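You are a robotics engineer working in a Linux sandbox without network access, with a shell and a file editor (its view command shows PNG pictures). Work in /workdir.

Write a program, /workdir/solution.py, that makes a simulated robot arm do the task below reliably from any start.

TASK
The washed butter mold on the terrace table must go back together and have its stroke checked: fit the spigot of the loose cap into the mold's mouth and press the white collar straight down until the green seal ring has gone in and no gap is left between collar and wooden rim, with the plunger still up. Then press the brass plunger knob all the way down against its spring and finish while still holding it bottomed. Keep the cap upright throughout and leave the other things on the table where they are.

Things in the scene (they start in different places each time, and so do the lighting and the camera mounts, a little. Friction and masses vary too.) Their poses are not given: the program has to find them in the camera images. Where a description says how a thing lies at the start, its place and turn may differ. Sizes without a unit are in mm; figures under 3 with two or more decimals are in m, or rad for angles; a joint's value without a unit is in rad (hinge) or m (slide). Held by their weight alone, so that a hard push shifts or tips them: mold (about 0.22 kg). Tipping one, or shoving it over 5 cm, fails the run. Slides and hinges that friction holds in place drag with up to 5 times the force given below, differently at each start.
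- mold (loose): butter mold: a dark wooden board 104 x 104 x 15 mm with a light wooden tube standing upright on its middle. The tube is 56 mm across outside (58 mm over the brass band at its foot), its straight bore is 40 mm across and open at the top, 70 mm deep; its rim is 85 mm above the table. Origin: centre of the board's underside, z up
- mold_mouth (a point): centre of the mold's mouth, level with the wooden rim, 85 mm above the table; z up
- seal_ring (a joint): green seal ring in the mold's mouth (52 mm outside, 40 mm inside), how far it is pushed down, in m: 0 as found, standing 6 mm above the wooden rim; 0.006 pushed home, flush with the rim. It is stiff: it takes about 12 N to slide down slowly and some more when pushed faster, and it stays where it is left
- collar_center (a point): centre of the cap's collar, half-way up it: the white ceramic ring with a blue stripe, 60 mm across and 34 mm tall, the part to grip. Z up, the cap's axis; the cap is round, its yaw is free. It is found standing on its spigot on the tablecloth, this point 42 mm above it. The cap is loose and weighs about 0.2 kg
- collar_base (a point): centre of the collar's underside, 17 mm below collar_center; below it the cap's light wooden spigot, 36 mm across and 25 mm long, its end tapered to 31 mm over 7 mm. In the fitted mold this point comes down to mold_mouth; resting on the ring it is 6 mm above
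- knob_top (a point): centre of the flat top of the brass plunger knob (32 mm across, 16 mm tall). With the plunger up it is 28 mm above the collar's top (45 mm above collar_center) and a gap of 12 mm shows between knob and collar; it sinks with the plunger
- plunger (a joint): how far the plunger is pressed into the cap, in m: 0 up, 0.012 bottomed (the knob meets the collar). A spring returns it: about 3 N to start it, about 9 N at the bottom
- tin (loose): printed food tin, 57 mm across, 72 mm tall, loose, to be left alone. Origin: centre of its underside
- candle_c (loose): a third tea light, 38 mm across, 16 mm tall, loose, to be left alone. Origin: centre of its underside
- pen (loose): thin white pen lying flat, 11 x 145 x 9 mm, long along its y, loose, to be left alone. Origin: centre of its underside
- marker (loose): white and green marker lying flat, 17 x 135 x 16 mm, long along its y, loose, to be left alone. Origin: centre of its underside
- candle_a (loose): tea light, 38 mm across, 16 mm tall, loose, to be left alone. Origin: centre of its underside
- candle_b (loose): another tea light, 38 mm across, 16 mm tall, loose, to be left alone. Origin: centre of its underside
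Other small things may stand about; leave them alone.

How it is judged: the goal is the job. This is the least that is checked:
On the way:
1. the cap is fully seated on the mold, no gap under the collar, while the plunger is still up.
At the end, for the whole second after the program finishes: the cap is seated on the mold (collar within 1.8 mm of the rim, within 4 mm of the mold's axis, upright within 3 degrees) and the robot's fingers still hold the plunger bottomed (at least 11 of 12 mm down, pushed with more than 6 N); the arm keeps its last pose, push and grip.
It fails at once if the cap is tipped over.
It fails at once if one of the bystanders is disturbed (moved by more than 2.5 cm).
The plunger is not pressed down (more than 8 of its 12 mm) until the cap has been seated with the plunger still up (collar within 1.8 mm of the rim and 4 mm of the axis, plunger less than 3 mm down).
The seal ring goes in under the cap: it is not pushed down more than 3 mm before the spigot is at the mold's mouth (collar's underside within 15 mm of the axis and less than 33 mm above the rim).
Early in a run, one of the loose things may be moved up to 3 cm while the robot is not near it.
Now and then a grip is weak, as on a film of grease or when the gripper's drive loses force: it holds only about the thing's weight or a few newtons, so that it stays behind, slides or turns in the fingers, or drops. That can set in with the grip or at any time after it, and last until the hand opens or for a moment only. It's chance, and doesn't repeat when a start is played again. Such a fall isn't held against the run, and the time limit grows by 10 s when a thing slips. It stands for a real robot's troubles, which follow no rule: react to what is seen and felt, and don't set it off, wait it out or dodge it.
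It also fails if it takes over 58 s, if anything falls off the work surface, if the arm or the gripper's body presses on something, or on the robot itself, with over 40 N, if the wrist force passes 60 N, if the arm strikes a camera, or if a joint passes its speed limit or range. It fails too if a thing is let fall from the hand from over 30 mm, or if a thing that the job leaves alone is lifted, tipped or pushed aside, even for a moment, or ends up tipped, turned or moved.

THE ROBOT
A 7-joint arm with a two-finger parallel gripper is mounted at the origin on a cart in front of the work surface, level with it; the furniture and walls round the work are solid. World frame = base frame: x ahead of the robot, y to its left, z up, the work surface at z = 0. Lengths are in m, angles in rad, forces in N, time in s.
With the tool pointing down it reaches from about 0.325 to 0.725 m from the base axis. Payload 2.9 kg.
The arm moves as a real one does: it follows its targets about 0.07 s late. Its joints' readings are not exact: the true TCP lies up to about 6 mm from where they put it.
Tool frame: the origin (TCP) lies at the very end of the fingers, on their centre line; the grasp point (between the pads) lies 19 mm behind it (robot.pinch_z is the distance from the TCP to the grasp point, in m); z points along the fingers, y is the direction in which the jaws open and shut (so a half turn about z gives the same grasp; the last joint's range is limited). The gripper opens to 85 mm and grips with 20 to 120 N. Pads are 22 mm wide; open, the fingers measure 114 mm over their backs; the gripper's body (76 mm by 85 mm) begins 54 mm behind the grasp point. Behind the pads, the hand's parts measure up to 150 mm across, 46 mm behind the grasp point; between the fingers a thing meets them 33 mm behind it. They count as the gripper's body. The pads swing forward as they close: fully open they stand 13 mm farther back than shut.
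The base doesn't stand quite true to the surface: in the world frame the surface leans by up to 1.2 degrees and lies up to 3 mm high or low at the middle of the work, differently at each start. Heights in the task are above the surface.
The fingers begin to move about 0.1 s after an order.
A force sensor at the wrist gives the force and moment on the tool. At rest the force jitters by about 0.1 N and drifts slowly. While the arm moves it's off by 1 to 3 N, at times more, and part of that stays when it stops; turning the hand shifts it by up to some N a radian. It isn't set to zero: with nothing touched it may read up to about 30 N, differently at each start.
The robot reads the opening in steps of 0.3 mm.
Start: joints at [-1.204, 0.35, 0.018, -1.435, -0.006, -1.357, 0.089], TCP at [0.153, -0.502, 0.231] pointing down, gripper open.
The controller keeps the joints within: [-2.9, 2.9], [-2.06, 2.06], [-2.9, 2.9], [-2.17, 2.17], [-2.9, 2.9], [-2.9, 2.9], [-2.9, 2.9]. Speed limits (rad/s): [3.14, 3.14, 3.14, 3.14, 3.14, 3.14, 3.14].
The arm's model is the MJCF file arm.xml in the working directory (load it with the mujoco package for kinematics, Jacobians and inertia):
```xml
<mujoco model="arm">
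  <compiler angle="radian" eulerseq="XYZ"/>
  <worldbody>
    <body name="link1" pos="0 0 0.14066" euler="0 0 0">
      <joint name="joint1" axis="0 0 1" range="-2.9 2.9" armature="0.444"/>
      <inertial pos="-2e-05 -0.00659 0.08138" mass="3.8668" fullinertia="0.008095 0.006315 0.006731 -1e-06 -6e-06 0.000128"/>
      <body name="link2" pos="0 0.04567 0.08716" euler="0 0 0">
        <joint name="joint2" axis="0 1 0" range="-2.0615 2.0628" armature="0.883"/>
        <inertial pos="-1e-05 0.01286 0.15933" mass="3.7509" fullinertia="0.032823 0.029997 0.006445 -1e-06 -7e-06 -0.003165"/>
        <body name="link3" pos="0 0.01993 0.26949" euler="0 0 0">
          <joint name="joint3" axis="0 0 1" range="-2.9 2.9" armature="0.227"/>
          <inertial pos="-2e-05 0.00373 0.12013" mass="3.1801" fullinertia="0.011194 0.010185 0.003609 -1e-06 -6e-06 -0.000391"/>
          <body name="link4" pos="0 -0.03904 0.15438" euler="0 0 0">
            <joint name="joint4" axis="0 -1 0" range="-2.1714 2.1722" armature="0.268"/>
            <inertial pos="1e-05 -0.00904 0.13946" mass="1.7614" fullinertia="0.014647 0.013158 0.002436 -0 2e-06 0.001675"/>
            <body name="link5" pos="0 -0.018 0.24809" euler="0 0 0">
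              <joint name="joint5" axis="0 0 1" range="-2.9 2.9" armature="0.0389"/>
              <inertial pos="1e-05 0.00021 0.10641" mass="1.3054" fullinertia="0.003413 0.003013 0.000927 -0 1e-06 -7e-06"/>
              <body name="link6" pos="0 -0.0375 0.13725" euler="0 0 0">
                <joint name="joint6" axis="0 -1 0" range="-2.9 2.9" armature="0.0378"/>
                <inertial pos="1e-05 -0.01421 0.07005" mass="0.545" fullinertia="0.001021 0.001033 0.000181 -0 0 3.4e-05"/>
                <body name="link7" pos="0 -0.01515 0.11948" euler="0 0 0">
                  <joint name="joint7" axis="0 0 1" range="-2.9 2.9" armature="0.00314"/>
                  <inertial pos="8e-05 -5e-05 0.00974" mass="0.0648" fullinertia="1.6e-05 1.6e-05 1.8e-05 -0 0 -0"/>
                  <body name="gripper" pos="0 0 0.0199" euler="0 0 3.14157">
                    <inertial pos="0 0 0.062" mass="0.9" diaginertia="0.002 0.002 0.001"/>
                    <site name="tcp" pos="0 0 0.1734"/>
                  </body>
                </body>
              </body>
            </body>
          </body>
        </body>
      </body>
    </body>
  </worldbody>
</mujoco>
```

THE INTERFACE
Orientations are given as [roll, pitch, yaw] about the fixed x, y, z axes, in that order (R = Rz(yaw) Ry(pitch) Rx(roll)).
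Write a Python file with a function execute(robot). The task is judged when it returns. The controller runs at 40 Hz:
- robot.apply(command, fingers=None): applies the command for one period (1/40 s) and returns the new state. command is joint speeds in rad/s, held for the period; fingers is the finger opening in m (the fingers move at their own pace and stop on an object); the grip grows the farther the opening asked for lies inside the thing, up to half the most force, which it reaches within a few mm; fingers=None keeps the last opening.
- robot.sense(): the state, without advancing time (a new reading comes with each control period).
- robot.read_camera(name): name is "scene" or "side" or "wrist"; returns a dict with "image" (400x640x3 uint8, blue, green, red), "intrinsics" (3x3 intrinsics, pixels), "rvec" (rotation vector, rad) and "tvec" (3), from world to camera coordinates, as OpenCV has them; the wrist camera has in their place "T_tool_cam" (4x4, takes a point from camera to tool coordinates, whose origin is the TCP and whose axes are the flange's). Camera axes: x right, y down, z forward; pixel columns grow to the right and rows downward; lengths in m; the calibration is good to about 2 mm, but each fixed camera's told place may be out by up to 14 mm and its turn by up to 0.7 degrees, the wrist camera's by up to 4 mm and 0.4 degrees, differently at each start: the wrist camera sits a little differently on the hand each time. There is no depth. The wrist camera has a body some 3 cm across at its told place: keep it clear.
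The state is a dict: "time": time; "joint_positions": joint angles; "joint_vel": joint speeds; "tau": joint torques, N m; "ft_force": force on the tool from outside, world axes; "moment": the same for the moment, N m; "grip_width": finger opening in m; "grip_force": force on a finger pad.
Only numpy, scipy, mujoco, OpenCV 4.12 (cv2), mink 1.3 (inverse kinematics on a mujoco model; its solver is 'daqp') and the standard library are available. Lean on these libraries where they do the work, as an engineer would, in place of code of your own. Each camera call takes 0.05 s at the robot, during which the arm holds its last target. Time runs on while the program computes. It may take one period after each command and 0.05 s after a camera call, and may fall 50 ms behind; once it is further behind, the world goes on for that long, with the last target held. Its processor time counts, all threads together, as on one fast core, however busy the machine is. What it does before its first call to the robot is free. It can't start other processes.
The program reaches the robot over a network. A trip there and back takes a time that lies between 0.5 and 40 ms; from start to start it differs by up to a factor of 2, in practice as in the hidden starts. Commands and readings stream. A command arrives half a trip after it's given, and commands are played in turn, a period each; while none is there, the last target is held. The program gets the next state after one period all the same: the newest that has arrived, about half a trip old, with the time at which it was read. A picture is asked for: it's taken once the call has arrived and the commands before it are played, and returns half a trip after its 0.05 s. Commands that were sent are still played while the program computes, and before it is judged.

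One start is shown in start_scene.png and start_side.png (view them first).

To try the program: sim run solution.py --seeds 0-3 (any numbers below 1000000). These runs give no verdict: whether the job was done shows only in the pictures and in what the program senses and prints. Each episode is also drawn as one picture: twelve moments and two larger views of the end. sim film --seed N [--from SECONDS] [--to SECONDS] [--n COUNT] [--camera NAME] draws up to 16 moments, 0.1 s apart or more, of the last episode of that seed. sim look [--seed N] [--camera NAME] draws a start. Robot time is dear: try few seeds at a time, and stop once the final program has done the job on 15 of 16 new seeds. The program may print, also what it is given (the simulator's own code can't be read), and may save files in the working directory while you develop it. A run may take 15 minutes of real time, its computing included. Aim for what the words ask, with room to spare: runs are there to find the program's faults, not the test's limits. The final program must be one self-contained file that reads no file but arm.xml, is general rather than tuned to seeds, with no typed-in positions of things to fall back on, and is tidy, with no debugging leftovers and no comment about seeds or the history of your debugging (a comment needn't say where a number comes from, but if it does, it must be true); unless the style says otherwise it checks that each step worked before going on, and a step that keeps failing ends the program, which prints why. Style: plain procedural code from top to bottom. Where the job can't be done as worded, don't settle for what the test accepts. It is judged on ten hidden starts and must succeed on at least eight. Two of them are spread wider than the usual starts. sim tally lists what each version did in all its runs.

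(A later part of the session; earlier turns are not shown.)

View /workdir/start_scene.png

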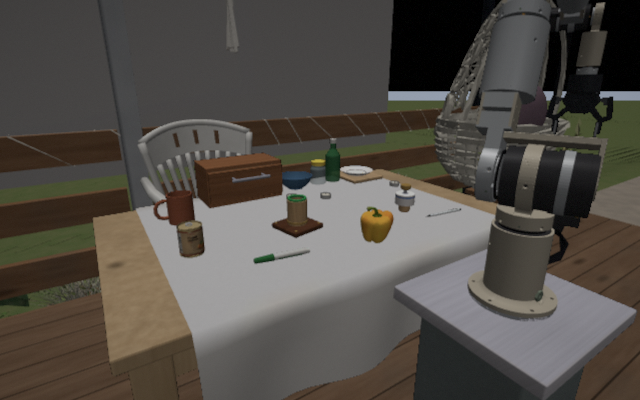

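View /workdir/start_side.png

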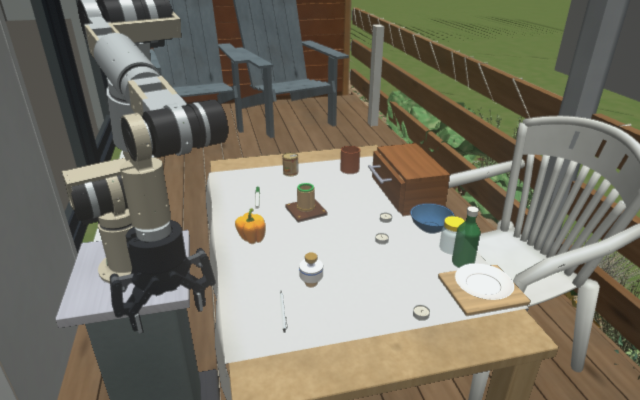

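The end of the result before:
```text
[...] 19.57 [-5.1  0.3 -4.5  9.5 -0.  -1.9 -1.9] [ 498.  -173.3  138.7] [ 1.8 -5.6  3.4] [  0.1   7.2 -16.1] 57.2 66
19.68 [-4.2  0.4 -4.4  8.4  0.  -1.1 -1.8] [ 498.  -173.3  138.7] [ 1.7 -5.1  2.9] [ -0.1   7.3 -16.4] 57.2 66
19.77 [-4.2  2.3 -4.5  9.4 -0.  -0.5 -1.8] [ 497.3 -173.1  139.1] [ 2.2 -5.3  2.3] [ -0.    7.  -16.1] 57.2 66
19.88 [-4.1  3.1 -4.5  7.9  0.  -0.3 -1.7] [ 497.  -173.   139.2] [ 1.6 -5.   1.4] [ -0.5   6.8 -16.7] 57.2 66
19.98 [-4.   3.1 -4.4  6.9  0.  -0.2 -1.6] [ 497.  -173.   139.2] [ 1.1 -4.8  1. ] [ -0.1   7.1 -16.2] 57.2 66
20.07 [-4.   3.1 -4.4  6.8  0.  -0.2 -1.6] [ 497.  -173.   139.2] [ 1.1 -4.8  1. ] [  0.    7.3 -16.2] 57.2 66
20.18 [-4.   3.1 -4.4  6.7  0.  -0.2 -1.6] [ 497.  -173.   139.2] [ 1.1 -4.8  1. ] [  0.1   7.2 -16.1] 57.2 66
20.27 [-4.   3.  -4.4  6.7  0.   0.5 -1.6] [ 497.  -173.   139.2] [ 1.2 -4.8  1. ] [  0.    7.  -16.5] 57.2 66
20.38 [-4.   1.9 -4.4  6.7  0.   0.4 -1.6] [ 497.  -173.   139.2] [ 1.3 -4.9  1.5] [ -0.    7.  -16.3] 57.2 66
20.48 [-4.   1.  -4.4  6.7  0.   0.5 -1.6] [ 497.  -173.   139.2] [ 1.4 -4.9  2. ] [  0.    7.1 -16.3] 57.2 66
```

```bash
cd /workdir; cat > solution.py <<'E'
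"""Fit the cap on the butter mold, seat it, then hold the plunger bottomed.

The wrist camera finds two circles of known size: the top of the brass knob and
the green seal ring. The cap is carried by its collar and let go on the ring.
The fingertips then straddle the knob to push the collar home, and last they
close and push the knob down.
"""
from types import SimpleNamespace

import cv2
import mink
import mujoco
import numpy as np
from scipy.ndimage import map_coordinates, maximum_filter
from scipy.optimize import least_squares
from scipy.spatial.transform import Rotation

DT = 1 / 40
UP = np.array([0.0, 0.0, 1.0])

# The parts, in m.
KNOB_RADIUS = 0.0152        # of the bright top face, as the camera sees it
KNOB_HEIGHT = 0.087         # above the table, with the cap standing on its spigot
KNOB_TO_COLLAR_TOP = 0.028
KNOB_TO_COLLAR_BASE = 0.062
SPIGOT_LENGTH = 0.025
RING_RADIUS = 0.023         # of the ring's centre line
RING_HEIGHT = 0.089         # of that line above the table
RING_TOP = 0.002            # above that line
RING_STROKE = 0.006
PLUNGER_STROKE = 0.012

# Finger openings and hand heights, in m.
OPEN = 0.085
GRIP = 0.050
STRADDLE = 0.041
SHUT = 0.006
GRIP_DEPTH = 0.050          # TCP below the knob's top
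CARRY_LIFT = 0.120


def fail(reason):
    raise RuntimeError(reason)


# ---------------------------------------------------------------- motion

def connect(robot):
    model = mujoco.MjModel.from_xml_path("arm.xml")
    arm = SimpleNamespace(robot=robot, target=mink.Configuration(model), actual=mink.Configuration(model),
                          camera_shift=np.zeros(3))
    arm.reach = mink.FrameTask("tcp", "site", position_cost=1.0, orientation_cost=0.5)
    arm.posture = mink.PostureTask(model, cost=[0, 0, 0.005, 0, 0, 0, 0])
    arm.posture.set_target(np.zeros(model.nq))
    arm.limits = [mink.ConfigurationLimit(model, min_distance_from_limits=0.04),
                  mink.VelocityLimit(model, {model.joint(i).name: 2.2 for i in range(model.njnt)})]
    arm.state = robot.sense()
    arm.target.update(np.array(arm.state["joint_positions"]))
    return arm


def target_pose(arm):
    return arm.target.get_transform_frame_to_world("tcp", "site").as_matrix()


def measured_pose(arm):
    arm.actual.update(np.array(arm.state["joint_positions"]))
    return arm.actual.get_transform_frame_to_world("tcp", "site").as_matrix()


def hand_pose(position, yaw, pitch=0.0):
    """The hand pointing down, its camera on the side given by yaw."""
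    pose = np.eye(4)
    pose[:3, :3] = Rotation.from_euler("xyz", [np.pi, pitch, yaw]).as_matrix()
    pose[:3, 3] = position
    return pose


def raised(pose, height):
    pose = pose.copy()
    pose[2, 3] += height
    return pose


def heading(yaw):
    return np.array([np.cos(yaw), np.sin(yaw), 0.0])


def bearing(point):
    return np.arctan2(point[1], point[0])


def step(arm, pose, fingers=None):
    """One control period towards a pose."""
    arm.reach.set_target(mink.SE3.from_matrix(pose))
    speeds = mink.solve_ik(arm.target, [arm.reach, arm.posture], DT, "daqp", damping=1e-5, limits=arm.limits)
    arm.target.integrate_inplace(speeds, DT)
    arm.state = arm.robot.apply(speeds, fingers)


def hold(arm, seconds, fingers=None):
    states = []
    for _ in range(round(seconds / DT)):
        arm.state = arm.robot.apply(np.zeros(7), fingers)
        states.append(arm.state)
    return states


def move(arm, goal, speed=0.25, fingers=None):
    """A straight minimum-jerk move at the given mean speed."""
    start = target_pose(arm)
    turn = Rotation.from_matrix(goal[:3, :3] @ start[:3, :3].T).as_rotvec()
    shift = goal[:3, 3] - start[:3, 3]
    distance = np.linalg.norm(shift)
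    seconds = max(distance / speed, np.linalg.norm(turn) / 1.1, 2.6 * np.sqrt(distance), 0.2)
    for t in np.linspace(0, 1, int(seconds / DT) + 1)[1:]:
        s = t**3 * (10 - 15 * t + 6 * t**2)
        pose = np.eye(4)
        pose[:3, :3] = Rotation.from_rotvec(s * turn).as_matrix() @ start[:3, :3]
        pose[:3, 3] = start[:3, 3] + s * shift
        step(arm, pose, fingers)


def synchronise(arm):
    """Let the arm come to rest in free air and take its joint readings as the current target."""
    states = hold(arm, 1.0)
    arm.target.update(np.mean([s["joint_positions"] for s in states[-6:]], axis=0))


def tare(arm, seconds=0.25):
    arm.force_zero = np.mean([s["ft_force"][2] for s in hold(arm, seconds)[-5:]])


def push_force(arm):
    return arm.state["ft_force"][2] - arm.force_zero


def height(arm):
    return measured_pose(arm)[2, 3]


def descend(arm, lowest, speed, force):
    """Go straight down until the push reaches `force` (True) or the TCP reaches `lowest` (False)."""
    pose = target_pose(arm)
    while push_force(arm) < force:
        if height(arm) < lowest or pose[2, 3] < lowest - 0.015:
            return False
        pose = raised(pose, -speed * DT)
        step(arm, pose)
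    return True


# ---------------------------------------------------------------- vision

def look(arm, wait=0.3):
    """A wrist picture, scaled so that the tablecloth is about 1 in each colour, with its pose."""
    hold(arm, wait)
    before = measured_pose(arm)
    shot = arm.robot.read_camera("wrist")
    hold(arm, DT)
    hand = measured_pose(arm)
    hand[:3, 3] = (hand[:3, 3] + before[:3, 3]) / 2
    mount = np.array(shot["T_tool_cam"], dtype=float)
    mount[:3, 3] += arm.camera_shift
    image = shot["image"].astype(np.float32)
    cloth = np.percentile(image[:250:4, ::4].reshape(-1, 3), 75, axis=0).astype(np.float32)
    return SimpleNamespace(image=image / cloth, intrinsics=np.array(shot["intrinsics"]), hand=hand, camera=hand @ mount)


def sample(view, picture, points):
    """A picture's values where world points appear in it; NaN outside it."""
    local = (points - view.camera[:3, 3]) @ view.camera[:3, :3]
    pixels = (local @ view.intrinsics.T)[..., :2] / local[..., 2:]
    return map_coordinates(picture, [pixels[..., 1], pixels[..., 0]], order=1, cval=np.nan)


def best_matches(view, colour, centre, span, inner, outer):
    """The places on the level plane round `centre` that look most like a coloured annulus."""
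    cell = 0.002
    ticks = np.arange(-span - 0.04, span + 0.04, cell)
    grid = centre + np.stack([*np.meshgrid(ticks, ticks), np.zeros((len(ticks), len(ticks)))], axis=-1)
    radius = cell * np.hypot(*np.mgrid[-18:19, -18:19])
    inside = (radius >= inner) & (radius <= outer)
    around = ~inside & (radius >= inner - 0.007) & (radius <= outer + 0.007)
    score = cv2.filter2D(np.nan_to_num(sample(view, colour, grid)), -1, inside / inside.sum() - around / around.sum())
    peaks = (score == maximum_filter(score, 11)) & (score > 0.04)
    return grid[peaks][np.argsort(-score[peaks])[:5]]


def knob_edge(profiles, radii):
    level = np.median(profiles[:, radii < 0.010])
    return np.where(profiles[:, 0] > 0.55 * level, radii[np.argmax(profiles < 0.55 * level, axis=1)] - 1e-4, 0.0)


def ring_middle(profiles, radii):
    peak = profiles.max(axis=1, keepdims=True)
    weights = np.clip(profiles - 0.5 * peak, 1e-9, None)
    return np.where(peak[:, 0] > 0.06, weights @ radii / weights.sum(axis=1), 0.0)


def fit_circle(view, colour, centre, radius, trace):
    """The centre of a level circle of known radius, traced along spokes; None if it is not one."""
    angles = np.linspace(0, 2 * np.pi, 72, endpoint=False)
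    spokes = np.c_[np.cos(angles), np.sin(angles), np.zeros(len(angles))]
    radii = np.arange(radius - 0.011, radius + 0.011, 0.0002)
    eye = view.camera[:3, 3]
    for _ in range(2):
        found = trace(np.nan_to_num(sample(view, colour, centre + spokes[:, None] * radii[:, None])), radii)
        points = 1e3 * (spokes[:, :2] * found[:, None])[found > radii[0]]
        if len(points) < 0.6 * len(angles):
            return None
        fit = least_squares(lambda c: np.linalg.norm(points - c[:2], axis=1) - c[2], [0.0, 0.0, 1e3 * radius],
                            loss="cauchy", f_scale=0.3, max_nfev=25)
        scale = 1e3 * radius / fit.x[2]
        if not 0.6 < scale < 1.6:
            return None
        centre = eye + (centre + np.r_[fit.x[:2] / 1e3, 0] - eye) * scale
    tolerance = 0.4 + 1.2 * np.linalg.norm(centre - eye)
    return centre if np.sum(np.abs(fit.fun) < tolerance) > 0.65 * len(angles) else None


def find_circle(view, colour, near, span, band, radius, trace, height_tolerance):
    for guess in best_matches(view, colour, near, span, *band):
        centre = fit_circle(view, colour, guess, radius, trace)
        if centre is not None and abs(centre[2] - near[2]) < height_tolerance:
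            return centre
    return None


def find_knob(view, near, span=0.03, height_tolerance=0.03):
    blue, green, red = cv2.split(view.image)
    return find_circle(view, np.minimum(red, green) - blue, near, span, (0.0, KNOB_RADIUS), KNOB_RADIUS,
                       knob_edge, height_tolerance)


def find_ring(view, near, span=0.03, height_tolerance=0.03):
    blue, green, red = cv2.split(view.image)
    return find_circle(view, green - np.maximum(red, blue), near, span, (0.020, 0.026), RING_RADIUS,
                       ring_middle, height_tolerance)


def clearest_yaw(view, knob):
    """The hand's yaw that puts the open fingers over the barest cloth beside the cap."""
    brightest, darkest = view.image.max(axis=2), view.image.min(axis=2)
    cluttered = ((darkest < 0.55) | (brightest - darkest > 0.2)).astype(np.float32)
    fingers = np.array([[x, side * y, z] for x in (-0.025, -0.012, 0, 0.012, 0.025) for side in (-1, 1)
                        for y in (0.045, 0.055, 0.065, 0.075, 0.085) for z in (-0.04, -0.02, 0)])
    turns = np.radians(np.arange(-75, 76, 15))
    costs = [np.nan_to_num(sample(view, cluttered, knob + Rotation.from_euler("z", bearing(knob) + turn).apply(fingers))).mean()
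             + 0.01 * abs(turn) for turn in turns]
    return bearing(knob) + turns[np.argmin(costs)]


def in_hand(view, point):
    return (point - view.hand[:3, 3]) @ view.hand[:3, :3]


# ---------------------------------------------------------------- the job

def survey(arm):
    """Look over the table from above for the knob and the ring."""
    knob = ring = None
    for yaw in (0.0, 0.45, -0.45):
        move(arm, hand_pose(0.46 * heading(yaw) + 0.34 * UP, yaw, -0.2), 0.35, OPEN)
        synchronise(arm)
        view = look(arm, 0)
        below = view.camera[:3, 3] * [1, 1, 0]
        if knob is None:
            knob = find_knob(view, below + KNOB_HEIGHT * UP, 0.4, 0.04)
        if ring is None:
            ring = find_ring(view, below + RING_HEIGHT * UP, 0.4, 0.04)
        if knob is not None and ring is not None:
            return knob, ring
    fail("the mold is not to be seen" if ring is None else "no upright cap is to be seen")


def execute(robot):
    arm = connect(robot)
    knob, ring = survey(arm)
    print('survey',knob,ring)
    yaw = bearing(knob)
    move(arm, hand_pose(knob - 0.045 * heading(yaw) + 0.10 * UP, yaw))
    view = look(arm)
    knob = find_knob(view, knob, 0.05)
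    yaw = clearest_yaw(view, knob)
    print('hi',knob,yaw-bearing(knob))
    views=[]
    for y in (yaw - np.copysign(np.pi/2, yaw-bearing(knob)), yaw):
        move(arm, hand_pose(knob + 0.035 * UP, y))
        view = look(arm)
        views.append((view.hand, find_knob(view, knob)))
    (h1,k1),(h2,k2)=views
    arm.camera_shift[:2] -= np.linalg.solve((h1-h2)[:2,:2],(k1-k2)[:2])
    synchronise(arm)
    knob = find_knob(look(arm,0), knob)
    print('shift',arm.camera_shift,knob)
    grip = hand_pose(knob - GRIP_DEPTH * UP, yaw)
    move(arm, grip, 0.07)
    hold(arm,.3)
    hold(arm, 0.6, GRIP)
    view=look(arm,0); k=find_knob(view,knob); held=in_hand(view,k); print('held',held,k-knob)
    move(arm, raised(grip,.012), 0.05)
    view=look(arm); k=find_knob(view,knob+.012*UP); print('held',in_hand(view,k))
    move(arm, raised(grip,CARRY_LIFT), 0.15)
    yaw=bearing(ring)
    move(arm, hand_pose(ring*[1,1,0]-.06*heading(yaw)+(grip[2,3]+CARRY_LIFT)*UP,yaw),.2)
    view=look(arm,.5); ring=find_ring(view,ring,.05); k=find_knob(view,view.hand[:3,3]+view.hand[:3,:3]@held); held=in_hand(view,k)
    print('ring',ring,'held',held)
    rest=hand_pose(ring+(RING_TOP+KNOB_TO_COLLAR_BASE)*UP,yaw); rest[:3,3]-=rest[:3,:3]@held
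    move(arm,raised(rest,SPIGOT_LENGTH+.012))
    tare(arm,.6); look(arm,0)
    print('err',measured_pose(arm)[:3,3]-rest[:3,3])
    print(descend(arm,rest[2,3]+.004,.02,4), height(arm)-rest[2,3])
    print(descend(arm,rest[2,3]-.008,.006,4), height(arm)-rest[2,3])
    hold(arm,.5,OPEN)
    view=look(arm,0); k=find_knob(view,ring+.064*UP); print('rest',k-ring)
    top=hand_pose(k-KNOB_TO_COLLAR_TOP*UP,yaw)
    move(arm,raised(top,.008))
    hold(arm,.5,STRADDLE); tare(arm)
    view=look(arm,0); k=find_knob(view,k); print('rest',k-ring)
    print(descend(arm,top[2,3]-.012,.008,4), height(arm)-top[2,3]); z0=height(arm)
    print(descend(arm,top[2,3]-.02,.004,30), height(arm)-top[2,3]); hold(arm,.3)
    move(arm,raised(top,.008))
    view=look(arm,.3); k=find_knob(view,k); print('seated',k-ring)
    top=hand_pose(k,yaw)
    move(arm,raised(top,.012)); hold(arm,.5,SHUT); tare(arm)
    print(descend(arm,top[2,3]-.012,.008,2.5), height(arm)-top[2,3])
    print(descend(arm,top[2,3]-.025,.005,15), height(arm)-top[2,3])
    hold(arm,1.5)
E
cat > dev/wrap.py <<'E'

import pickle as _p, time as _t, os as _os
_execute=execute; _look=look; _views=[]; _log=[]; _arm=[]
def look(arm,*a,**k):
    v=_look(arm,*a,**k); _views.append((arm.state['time'],v)); return v
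_connect=connect
def connect(robot):
    a=_connect(robot); _arm.append(a); return a
def execute(robot):
    np.set_printoptions(precision=4,suppress=True)
    def apply(c,f=None):
        s=robot.apply(c,f); _log.append((s,_arm[0].target.q.copy() if _arm else None,getattr(_arm[0],'force_zero',0) if _arm else 0)); return s
    try: _execute(SimpleNamespace(apply=apply,sense=robot.sense,read_camera=robot.read_camera,pinch_z=robot.pinch_z))
    finally:
        for i in range(40): apply(np.zeros(7))
        print('after 1s: push',[round(float(s['ft_force'][2]-z),1) for s,q,z in _log[-41::10]])
        n='dev/log_%d.pkl'%(int.from_bytes(_os.urandom(3),'big')); print(n)
        for t,v in _views: v.image=v.image.astype(np.float16)
        _p.dump((_views,_log),open(n,'wb'))
E
cat > dev/show.py <<'E'
import sys,pickle,numpy as np,mink,mujoco,cv2
np.set_printoptions(precision=1,suppress=True,linewidth=200)
V,log=pickle.load(open(sys.argv[1],'rb')); t0,t1,n=map(float,sys.argv[2:5])
c=mink.Configuration(mujoco.MjModel.from_xml_path('arm.xml'))
def fk(q): c.update(q); return c.get_transform_frame_to_world("tcp","site").translation()*1e3
for i,(s,q,z) in enumerate(log):
    if i%n or not t0<s['time']<t1: continue
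    a,b=fk(q),fk(s['joint_positions'])
    print('%.2f'%s['time'],b,b-a,s['ft_force']-[0,0,z],round(s['grip_width']*1e3,1),round(s['grip_force']))
im=[cv2.putText(np.clip(v.image.astype(np.float32)*190,0,255).astype(np.uint8),'%.1f'%t,(5,25),0,.8,(0,0,255),2) for t,v in V]
while len(im)%3: im.append(im[0]*0)
cv2.imwrite('dev/m.png',cv2.resize(np.vstack([np.hstack(im[i:i+3]) for i in range(0,len(im),3)]),None,fx=.75,fy=.75,interpolation=cv2.INTER_AREA))
E
cat solution.py dev/wrap.py > dev_run.py; sim run dev_run.py --seeds 1
```

```text
seed 1: ran (36.48 s, 0.23 s of it while the program computed)
  peaks (forces smoothed over 0.04 s; joint_speed as a share of its limit): {'wrist_N': 32.2, 'joint_speed': 0.66}
  printed:
    survey [ 0.509  -0.1716  0.0817] [0.5272 0.2313 0.0809]
    hi [ 0.5128 -0.1721  0.0844] 0.0
    shift [0.0006 0.0022 0.    ] [ 0.5057 -0.1931  0.0875]
    held [ 0.0019  0.0003 -0.0491] [ 0.0026 -0.0018 -0.0001]
    held [ 0.002   0.0003 -0.0492]
    ring [0.528  0.2211 0.086 ] held [ 0.0015  0.0003 -0.0486]
    err [-0.0013  0.0011  0.037 ]
    False 0.0038467924705545
    True 0.002827726257808888
    rest [ 0.0007 -0.0008  0.0668]
    rest [ 0.0002 -0.0006  0.0671]
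    True -0.003889606427360387
    True -0.01037541442355
    seated [ 0.0011 -0.0003  0.0608]
    True -0.002143622706375997
    True -0.014464178339815614
    after 1s: push [16.8, 16.8, 16.9, 16.9, 16.9]
    dev/log_2681386.pkl
seed 1 drawn, picture: /workdir/pics/film_4_1.png
1 run
```

```bash
cd /workdir; python dev/show.py dev/log_2681386.pkl 20 40 4
```

View /workdir/pics/film_4_1.png

View /workdir/dev/m.png

```text
20.05 [525.2 218.6 114.3] [ -3.2  -1.7 -14.4] [ 0.9 -2.6  2.3] 84.9 0
20.15 [527.8 219.4 126.9] [-0.9 -0.9 -5.8] [ 1.1 -2.5  3.9] 84.9 0
20.25 [528.4 219.7 131.3] [-0.3 -0.6 -1.4] [ 1.6 -2.6  2.7] 84.9 0
20.35 [528.3 219.7 131.7] [-0.5 -0.7 -1. ] [ 1.6 -2.8  2.2] 78.4 0
20.45 [528.4 219.7 132.1] [-0.3 -0.6 -0.6] [ 1.8 -2.7  2. ] 64.7 0
20.55 [528.6 219.8 132.5] [-0.1 -0.5 -0.3] [ 1.6 -2.9  2.4] 49.8 0
20.65 [528.7 219.9 132.7] [-0.1 -0.4 -0. ] [ 1.5 -2.9  2.4] 41.1 0
20.75 [528.7 219.9 132.9] [ 0.  -0.4  0.1] [ 1.5 -3.   2.5] 41.1 0
20.85 [528.8 219.9 133. ] [ 0.1 -0.4  0.2] [ 1.5 -3.   2.5] 41.1 0
21.02 [528.8 219.9 133. ] [ 0.1 -0.4  0.2] [ 1.5 -3.  -0. ] 41.1 0
21.12 [528.8 219.9 133. ] [ 0.1 -0.4  1. ] [ 1.5 -2.9  0. ] 41.1 0
21.23 [528.8 219.9 133. ] [ 0.1 -0.4  1.8] [ 1.5 -3.  -0.1] 41.1 0
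21.32 [529. 220. 133.] [ 0.3 -0.3  2.6] [ 1.3 -3.1 -0.2] 41.1 0
21.43 [529.8 220.5 133. ] [1.1 0.2 3.4] [ 1.5 -2.9  0.1] 41.1 0
21.52 [530.5 220.8 133. ] [1.8 0.5 4.2] [ 1.3 -2.7  0. ] 41.1 0
21.62 [530.4 220.7 132.3] [1.7 0.4 4.3] [ 1.4 -3.1 -0.2] 41.1 0
21.73 [530.  220.5 131.4] [1.3 0.2 4.2] [ 1.5 -3.2  0.9] 41.1 0
21.82 [529.4 220.5 129.4] [0.7 0.1 3.1] [ 1.6 -2.8  0.6] 41.1 0
21.93 [529.  220.7 127.7] [0.3 0.3 2.1] [ 1.3 -2.9 -0.1] 41.1 0
22.02 [528.8 220.6 126.3] [0.1 0.2 1.5] [ 1.4 -2.8 -0. ] 41.1 0
22.12 [528.7 220.5 125.2] [0.  0.2 1.2] [ 1.7 -2.7 -0.1] 41.1 0
22.23 [528.7 220.5 124.2] [-0.   0.2  1. ] [ 1.8 -2.8  0.1] 41.1 0
22.32 [528.6 220.5 123.3] [-0.1  0.2  0.9] [ 1.6 -2.7  0.1] 41.1 0
22.43 [528.6 220.5 122.4] [-0.1  0.2  0.9] [ 1.7 -2.9  0.1] 41.1 0
22.52 [528.6 220.4 121.6] [-0.1  0.1  0.9] [ 1.5 -2.9  0.4] 41.1 0
22.62 [528.6 220.5 121. ] [-0.1  0.2  1. ] [ 0.8 -2.5  2.6] 41.1 1
22.73 [528.7 220.6 120.8] [-0.   0.3  1.4] [-0.1 -2.7  6. ] 41.1 3
22.82 [528.7 220.7 120.8] [0.  0.3 1.8] [-0.8 -2.6  8.2] 41.1 4
22.93 [528.8 220.7 120.7] [0.  0.4 2.1] [-1.3 -2.6  9.7] 41.1 5
23.02 [528.8 220.7 120.4] [0.  0.4 2.2] [-1.5 -2.6  9.8] 41.1 5
23.12 [528.8 220.7 120. ] [0.  0.4 2.3] [-1.7 -2.6  9.6] 41.1 5
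23.23 [528.8 220.7 119.6] [0.  0.4 2.3] [-1.4 -2.6  9.8] 41.1 5
23.32 [528.7 220.7 119.2] [0.  0.4 2.3] [-1.7 -2.6  9.8] 41.1 5
23.43 [528.7 220.7 118.8] [0.  0.4 2.3] [-1.5 -2.6  9.7] 41.1 5
23.52 [528.7 220.7 118.4] [0.  0.4 2.3] [-1.5 -2.6  9.7] 41.1 5
23.62 [528.7 220.7 118. ] [0.  0.4 2.3] [-1.6 -2.8  9.8] 41.1 5
23.73 [528.7 220.7 117.6] [-0.   0.4  2.2] [-1.8 -2.7  9.6] 41.1 5
23.82 [528.7 220.7 117.2] [-0.   0.4  2.2] [-1.3 -2.8  9.7] 41.1 5
23.93 [528.7 220.7 116.8] [-0.   0.4  2.2] [-1.5 -2.8  9.6] 41.1 5
24.02 [528.7 220.7 116.4] [-0.   0.4  2.2] [-1.5 -2.5  9.6] 41.1 5
24.12 [528.7 220.7 116. ] [-0.   0.4  2.2] [-1.7 -2.8  9.7] 41.1 5
24.23 [528.7 220.7 115.6] [-0.   0.4  2.2] [-1.8 -2.6  9.8] 41.1 5
24.32 [528.7 220.7 115.2] [-0.   0.4  2.2] [-1.7 -2.8  9.8] 41.1 5
24.43 [528.7 220.7 114.8] [-0.   0.4  2.2] [-1.6 -2.7 10.2] 41.1 5
24.52 [528.9 220.7 114.8] [0.2 0.4 2.6] [-1.8 -2.9 11.7] 41.1 6
24.62 [528.9 220.7 114.7] [0.2 0.4 3. ] [-2.6 -2.9 13.5] 41.1 7
24.73 [528.9 220.8 114.7] [0.2 0.4 3.3] [-3.  -3.  15.5] 41.1 8
24.82 [528.9 220.8 114.7] [0.2 0.4 3.7] [-3.7 -3.2 17.2] 41.1 9
24.93 [529.3 220.9 114.6] [0.6 0.5 4. ] [-3.3 -3.3 18.3] 41.1 9
25.02 [529.5 220.9 114.6] [0.8 0.6 4.4] [-3.3 -3.6 19.6] 41.1 10
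25.12 [529.7 221.  114.6] [1.  0.7 4.8] [-3.3 -3.7 20.7] 41.1 10
25.23 [530.1 221.1 114.5] [1.4 0.8 5.2] [-3.1 -3.9 21.8] 41.1 11
25.32 [530.3 221.1 114.5] [1.6 0.8 5.5] [-3.1 -4.  24. ] 41.1 12
25.43 [530.3 221.1 114.5] [1.6 0.8 5.9] [-3.8 -4.  26. ] 41.1 13
25.52 [530.3 221.2 114.4] [1.6 0.8 6.3] [-4.3 -4.3 27.4] 41.1 14
25.62 [530.3 221.1 114.4] [1.6 0.8 6.6] [-4.8 -4.4 28.8] 41.1 14
25.73 [530.3 221.2 114.4] [1.6 0.8 7. ] [-5.3 -4.5 30.4] 41.1 15
25.82 [530.8 221.3 114.4] [2.1 1.  7. ] [-4.6 -4.6 31.5] 41.1 16
25.93 [530.8 221.3 114.4] [2.1 1.  7. ] [-4.5 -4.5 31.7] 41.1 16
26.02 [530.8 221.3 114.4] [2.1 1.  7. ] [-4.7 -4.5 31.6] 41.1 16
26.12 [530.8 221.3 114.4] [2.1 1.  4.4] [-4.6 -4.5 31.6] 41.1 16
26.23 [530.6 221.2 114.5] [ 1.9  0.9 -5.6] [ 1.3 -2.9 21.3] 41.1 11
26.32 [527.  219.4 116.1] [ -1.7  -0.9 -14.1] [ 2.1 -2.5 -1.5] 41.1 0
26.43 [526.4 219.3 124.5] [-2.3 -1.1 -8.3] [ 1.6 -2.9  0.4] 41.1 0
26.52 [527.4 219.7 128.8] [-1.4 -0.6 -4. ] [ 1.6 -3.2  0. ] 41.1 0
26.62 [527.6 219.9 130.1] [-1.1 -0.4 -2.6] [ 1.4 -2.8 -0.3] 41.1 0
26.73 [528.  220.2 131.3] [-0.7 -0.1 -1.5] [ 1.3 -2.7  0.1] 41.1 0
26.89 [528.4 220.3 132.4] [-0.4 -0.  -1.7] [ 1.4 -2.7  0.1] 41.1 0
26.99 [528.1 220.2 134.9] [-0.8 -0.3 -7.9] [ 1.7 -2.3 -0.6] 41.1 0
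27.09 [528.5 220.4 144.9] [-0.5 -0.3 -9.3] [ 1.  -2.5 -0.1] 41.1 0
27.19 [529.5 220.8 156.2] [ 0.4  0.  -2.5] [ 1.6 -2.5  0.6] 41.1 0
27.29 [529.5 220.9 159.7] [0.4 0.  0.9] [ 1.5 -2.7  0.2] 41.1 0
27.39 [529.2 220.8 159.7] [ 0.2 -0.1  0.9] [ 1.5 -2.6  0.1] 33.9 0
27.49 [529.2 220.8 159.7] [ 0.2 -0.1  0.9] [ 1.5 -2.7  0.1] 19.0 0
27.59 [529.2 220.7 159.7] [ 0.2 -0.1  0.9] [ 1.6 -2.7  0.1] 6.2 0
27.69 [529.2 220.7 159.7] [ 0.1 -0.1  0.8] [ 1.6 -2.8  0.2] 5.9 0
27.79 [529.2 220.7 159.7] [ 0.1 -0.1  0.8] [ 1.4 -2.8  0.2] 5.9 0
27.89 [529.2 220.8 159.7] [ 0.1 -0.1  0.8] [ 1.5 -2.6  0.1] 5.9 0
27.99 [529.2 220.7 159.6] [ 0.1 -0.1  1. ] [ 1.6 -2.6  0. ] 5.9 0
28.09 [529.2 220.7 159.6] [ 0.1 -0.1  1.8] [ 1.6 -2.7  0.1] 5.9 0
28.19 [529.2 220.7 159.6] [ 0.1 -0.1  2.6] [ 1.6 -2.6  0. ] 5.9 0
28.29 [529.8 221.  159.6] [0.7 0.2 3.4] [ 1.7 -3.   0.1] 5.9 0
28.39 [530.5 221.6 159.6] [1.4 0.7 4.2] [ 1.9 -2.9  0.4] 5.9 0
28.49 [530.1 221.6 158.4] [1.  0.7 3.7] [ 2.2 -2.9  0.4] 5.9 0
28.59 [529.5 221.4 156.5] [0.5 0.5 2.6] [ 1.5 -2.9  0.3] 5.9 0
28.69 [529.3 221.2 154.9] [0.2 0.4 1.9] [ 1.5 -2.8 -0. ] 5.9 0
28.79 [529.1 221.2 153.6] [0.  0.3 1.4] [ 1.8 -2.7  0.3] 5.9 0
28.89 [529.  221.1 152.6] [-0.   0.3  1.1] [ 1.6 -2.8  0.3] 5.9 0
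28.99 [529.  221.1 151.6] [-0.1  0.2  1. ] [ 1.7 -2.7  0.2] 5.9 0
29.09 [528.9 221.1 150.7] [-0.1  0.2  0.9] [ 1.7 -2.8 -0. ] 5.9 0
29.19 [528.9 221.1 149.9] [-0.1  0.2  0.9] [ 1.5 -2.5  0.1] 5.9 0
29.29 [528.9 221.1 149.1] [-0.1  0.2  0.9] [ 1.4 -2.9  0.1] 5.9 0
29.39 [528.9 221.1 148.3] [-0.1  0.2  0.8] [ 1.5 -2.6  0.2] 5.9 0
29.49 [528.9 221.1 147.5] [-0.2  0.2  0.8] [ 1.5 -2.7  0.2] 5.9 0
29.59 [528.9 221.1 146.7] [-0.2  0.2  0.8] [ 1.9 -2.8  0.2] 5.9 0
29.69 [528.9 221.1 145.9] [-0.2  0.2  0.8] [ 1.7 -2.7  0. ] 5.9 0
29.79 [528.9 221.1 145.1] [-0.2  0.2  0.8] [ 1.3 -2.7  0.1] 5.9 0
29.89 [529.  221.1 144.7] [-0.1  0.3  1.1] [ 1.  -2.9  3. ] 5.9 1
29.99 [529.  221.1 144.1] [-0.1  0.3  1.1] [ 0.9 -2.8  3. ] 5.9 1
30.09 [529.  221.1 143.5] [-0.1  0.3  1. ] [ 0.7 -2.8  3.4] 5.9 2
30.19 [529.  221.  142.9] [-0.   0.2  0.9] [ 0.2 -2.4  3.6] 5.9 2
30.29 [529.  221.  142.4] [-0.1  0.2  0.9] [ 0.5 -2.4  4.1] 5.9 2
30.39 [529.  221.  141.8] [-0.1  0.2  0.8] [ 0.4 -2.1  4.1] 5.9 2
30.49 [529.  221.  141.3] [-0.1  0.2  0.8] [ 0.6 -2.2  4.1] 5.9 2
30.59 [529.  221.  140.8] [-0.1  0.2  0.8] [ 0.5 -2.4  4.6] 5.9 2
30.69 [529.  221.  140.3] [-0.1  0.2  0.8] [ 0.2 -2.2  4.9] 5.9 2
30.79 [529.  221.  139.8] [-0.1  0.2  0.7] [ 0.1 -2.5  5.3] 5.9 2
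30.89 [529.  221.  139.3] [-0.1  0.2  0.7] [ 0.1 -2.4  5.5] 5.9 3
30.99 [529.  221.  138.8] [-0.1  0.2  0.8] [ 0.3 -2.7  5.5] 5.9 3
31.09 [529.  221.  138.3] [-0.1  0.2  0.8] [ 0.1 -2.4  5.6] 5.9 3
31.19 [529.  221.  137.9] [-0.1  0.2  0.8] [-0.1 -2.3  5.9] 5.9 3
31.29 [529.  221.  137.4] [-0.1  0.2  0.9] [-0.2 -2.4  6.2] 5.9 3
31.39 [528.9 221.  136.9] [-0.1  0.2  0.9] [-0.4 -2.4  6.5] 5.9 3
31.49 [528.9 221.  136.5] [-0.1  0.2  1. ] [-0.5 -2.5  6.5] 5.9 3
31.59 [528.9 221.  136. ] [-0.1  0.2  1. ] [-0.5 -2.5  6.7] 5.9 3
31.69 [528.9 221.  135.6] [-0.1  0.2  1.1] [-0.8 -2.6  6.8] 5.9 3
31.79 [528.9 221.  135.1] [-0.1  0.2  1.1] [-0.8 -2.6  7.2] 5.9 3
31.89 [528.9 221.  134.6] [-0.1  0.2  1.1] [-0.8 -2.4  7.3] 5.9 4
31.99 [528.9 221.  134.2] [-0.1  0.2  1.2] [-1.  -2.5  7.5] 5.9 4
32.09 [528.9 221.  133.7] [-0.1  0.2  1.2] [-1.  -2.4  7.7] 5.9 4
32.19 [528.9 221.  133.3] [-0.2  0.2  1.3] [-1.1 -2.5  8. ] 5.9 4
32.29 [528.9 221.  132.8] [-0.2  0.2  1.3] [-1.1 -2.6  8.3] 5.9 4
32.39 [528.9 221.  132.5] [-0.1  0.2  1.5] [-1.5 -2.6  9.6] 5.9 5
32.49 [528.9 221.  132.5] [-0.1  0.2  2. ] [-2.4 -2.6 12.3] 5.9 6
32.59 [529.  221.1 132.4] [-0.   0.2  2.4] [-2.4 -2.9 13.7] 5.9 7
32.69 [529.2 221.1 132.4] [0.2 0.2 2.7] [-3.1 -3.3 16.1] 5.9 8
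32.79 [529.2 221.1 132.3] [0.2 0.2 2.7] [-3.4 -3.2 16.9] 5.9 8
32.89 [529.2 221.1 132.3] [0.2 0.2 2.7] [-3.3 -3.2 17. ] 5.9 8
32.99 [529.2 221.1 132.3] [0.2 0.2 2.7] [-3.4 -3.1 16.9] 5.9 8
33.09 [529.2 221.1 132.3] [0.2 0.2 2.7] [-3.4 -3.3 16.8] 5.9 8
33.19 [529.2 221.1 132.3] [0.2 0.2 2.7] [-3.3 -3.2 16.8] 5.9 8
33.29 [529.2 221.1 132.3] [0.2 0.2 2.7] [-3.3 -3.3 16.9] 5.9 8
33.39 [529.2 221.1 132.3] [0.2 0.2 2.7] [-3.3 -3.3 16.9] 5.9 8
33.49 [529.2 221.1 132.3] [0.2 0.2 2.7] [-3.4 -3.2 16.9] 5.9 8
33.59 [529.2 221.1 132.3] [0.2 0.2 2.7] [-3.4 -3.2 16.9] 5.9 8
33.69 [529.2 221.1 132.3] [0.2 0.2 2.7] [-3.4 -3.2 16.8] 5.9 8
33.79 [529.2 221.1 132.3] [0.2 0.2 2.7] [-3.3 -3.2 16.9] 5.9 8
33.89 [529.2 221.1 132.3] [0.2 0.2 2.7] [-3.4 -3.3 16.9] 5.9 8
33.99 [529.2 221.1 132.3] [0.2 0.2 2.7] [-3.3 -3.3 16.9] 5.9 8
34.09 [529.2 221.1 132.3] [0.2 0.2 2.7] [-3.4 -3.3 16.9] 5.9 8
34.19 [529.2 221.1 132.3] [0.2 0.2 2.7] [-3.3 -3.2 16.8] 5.9 8
34.29 [529.2 221.1 132.3] [0.2 0.2 2.7] [-3.4 -3.3 16.9] 5.9 8
34.39 [529.2 221.1 132.3] [0.2 0.2 2.7] [-3.4 -3.3 16.9] 5.9 8
34.49 [529.2 221.1 132.3] [0.2 0.2 2.7] [-3.4 -3.3 16.9] 5.9 8
34.59 [529.2 221.1 132.3] [0.2 0.2 2.7] [-3.3 -3.3 16.9] 5.9 8
34.69 [529.2 221.1 132.3] [0.2 0.2 2.7] [-3.4 -3.2 16.9] 5.9 8
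34.79 [529.2 221.1 132.3] [0.2 0.2 2.7] [-3.4 -3.3 16.9] 5.9 8
34.89 [529.2 221.1 132.3] [0.2 0.2 2.7] [-3.4 -3.3 16.9] 5.9 8
34.99 [529.2 221.1 132.3] [0.2 0.2 2.7] [-3.4 -3.3 16.9] 5.9 8
35.09 [529.2 221.1 132.3] [0.2 0.2 2.7] [-3.4 -3.3 16.9] 5.9 8
```

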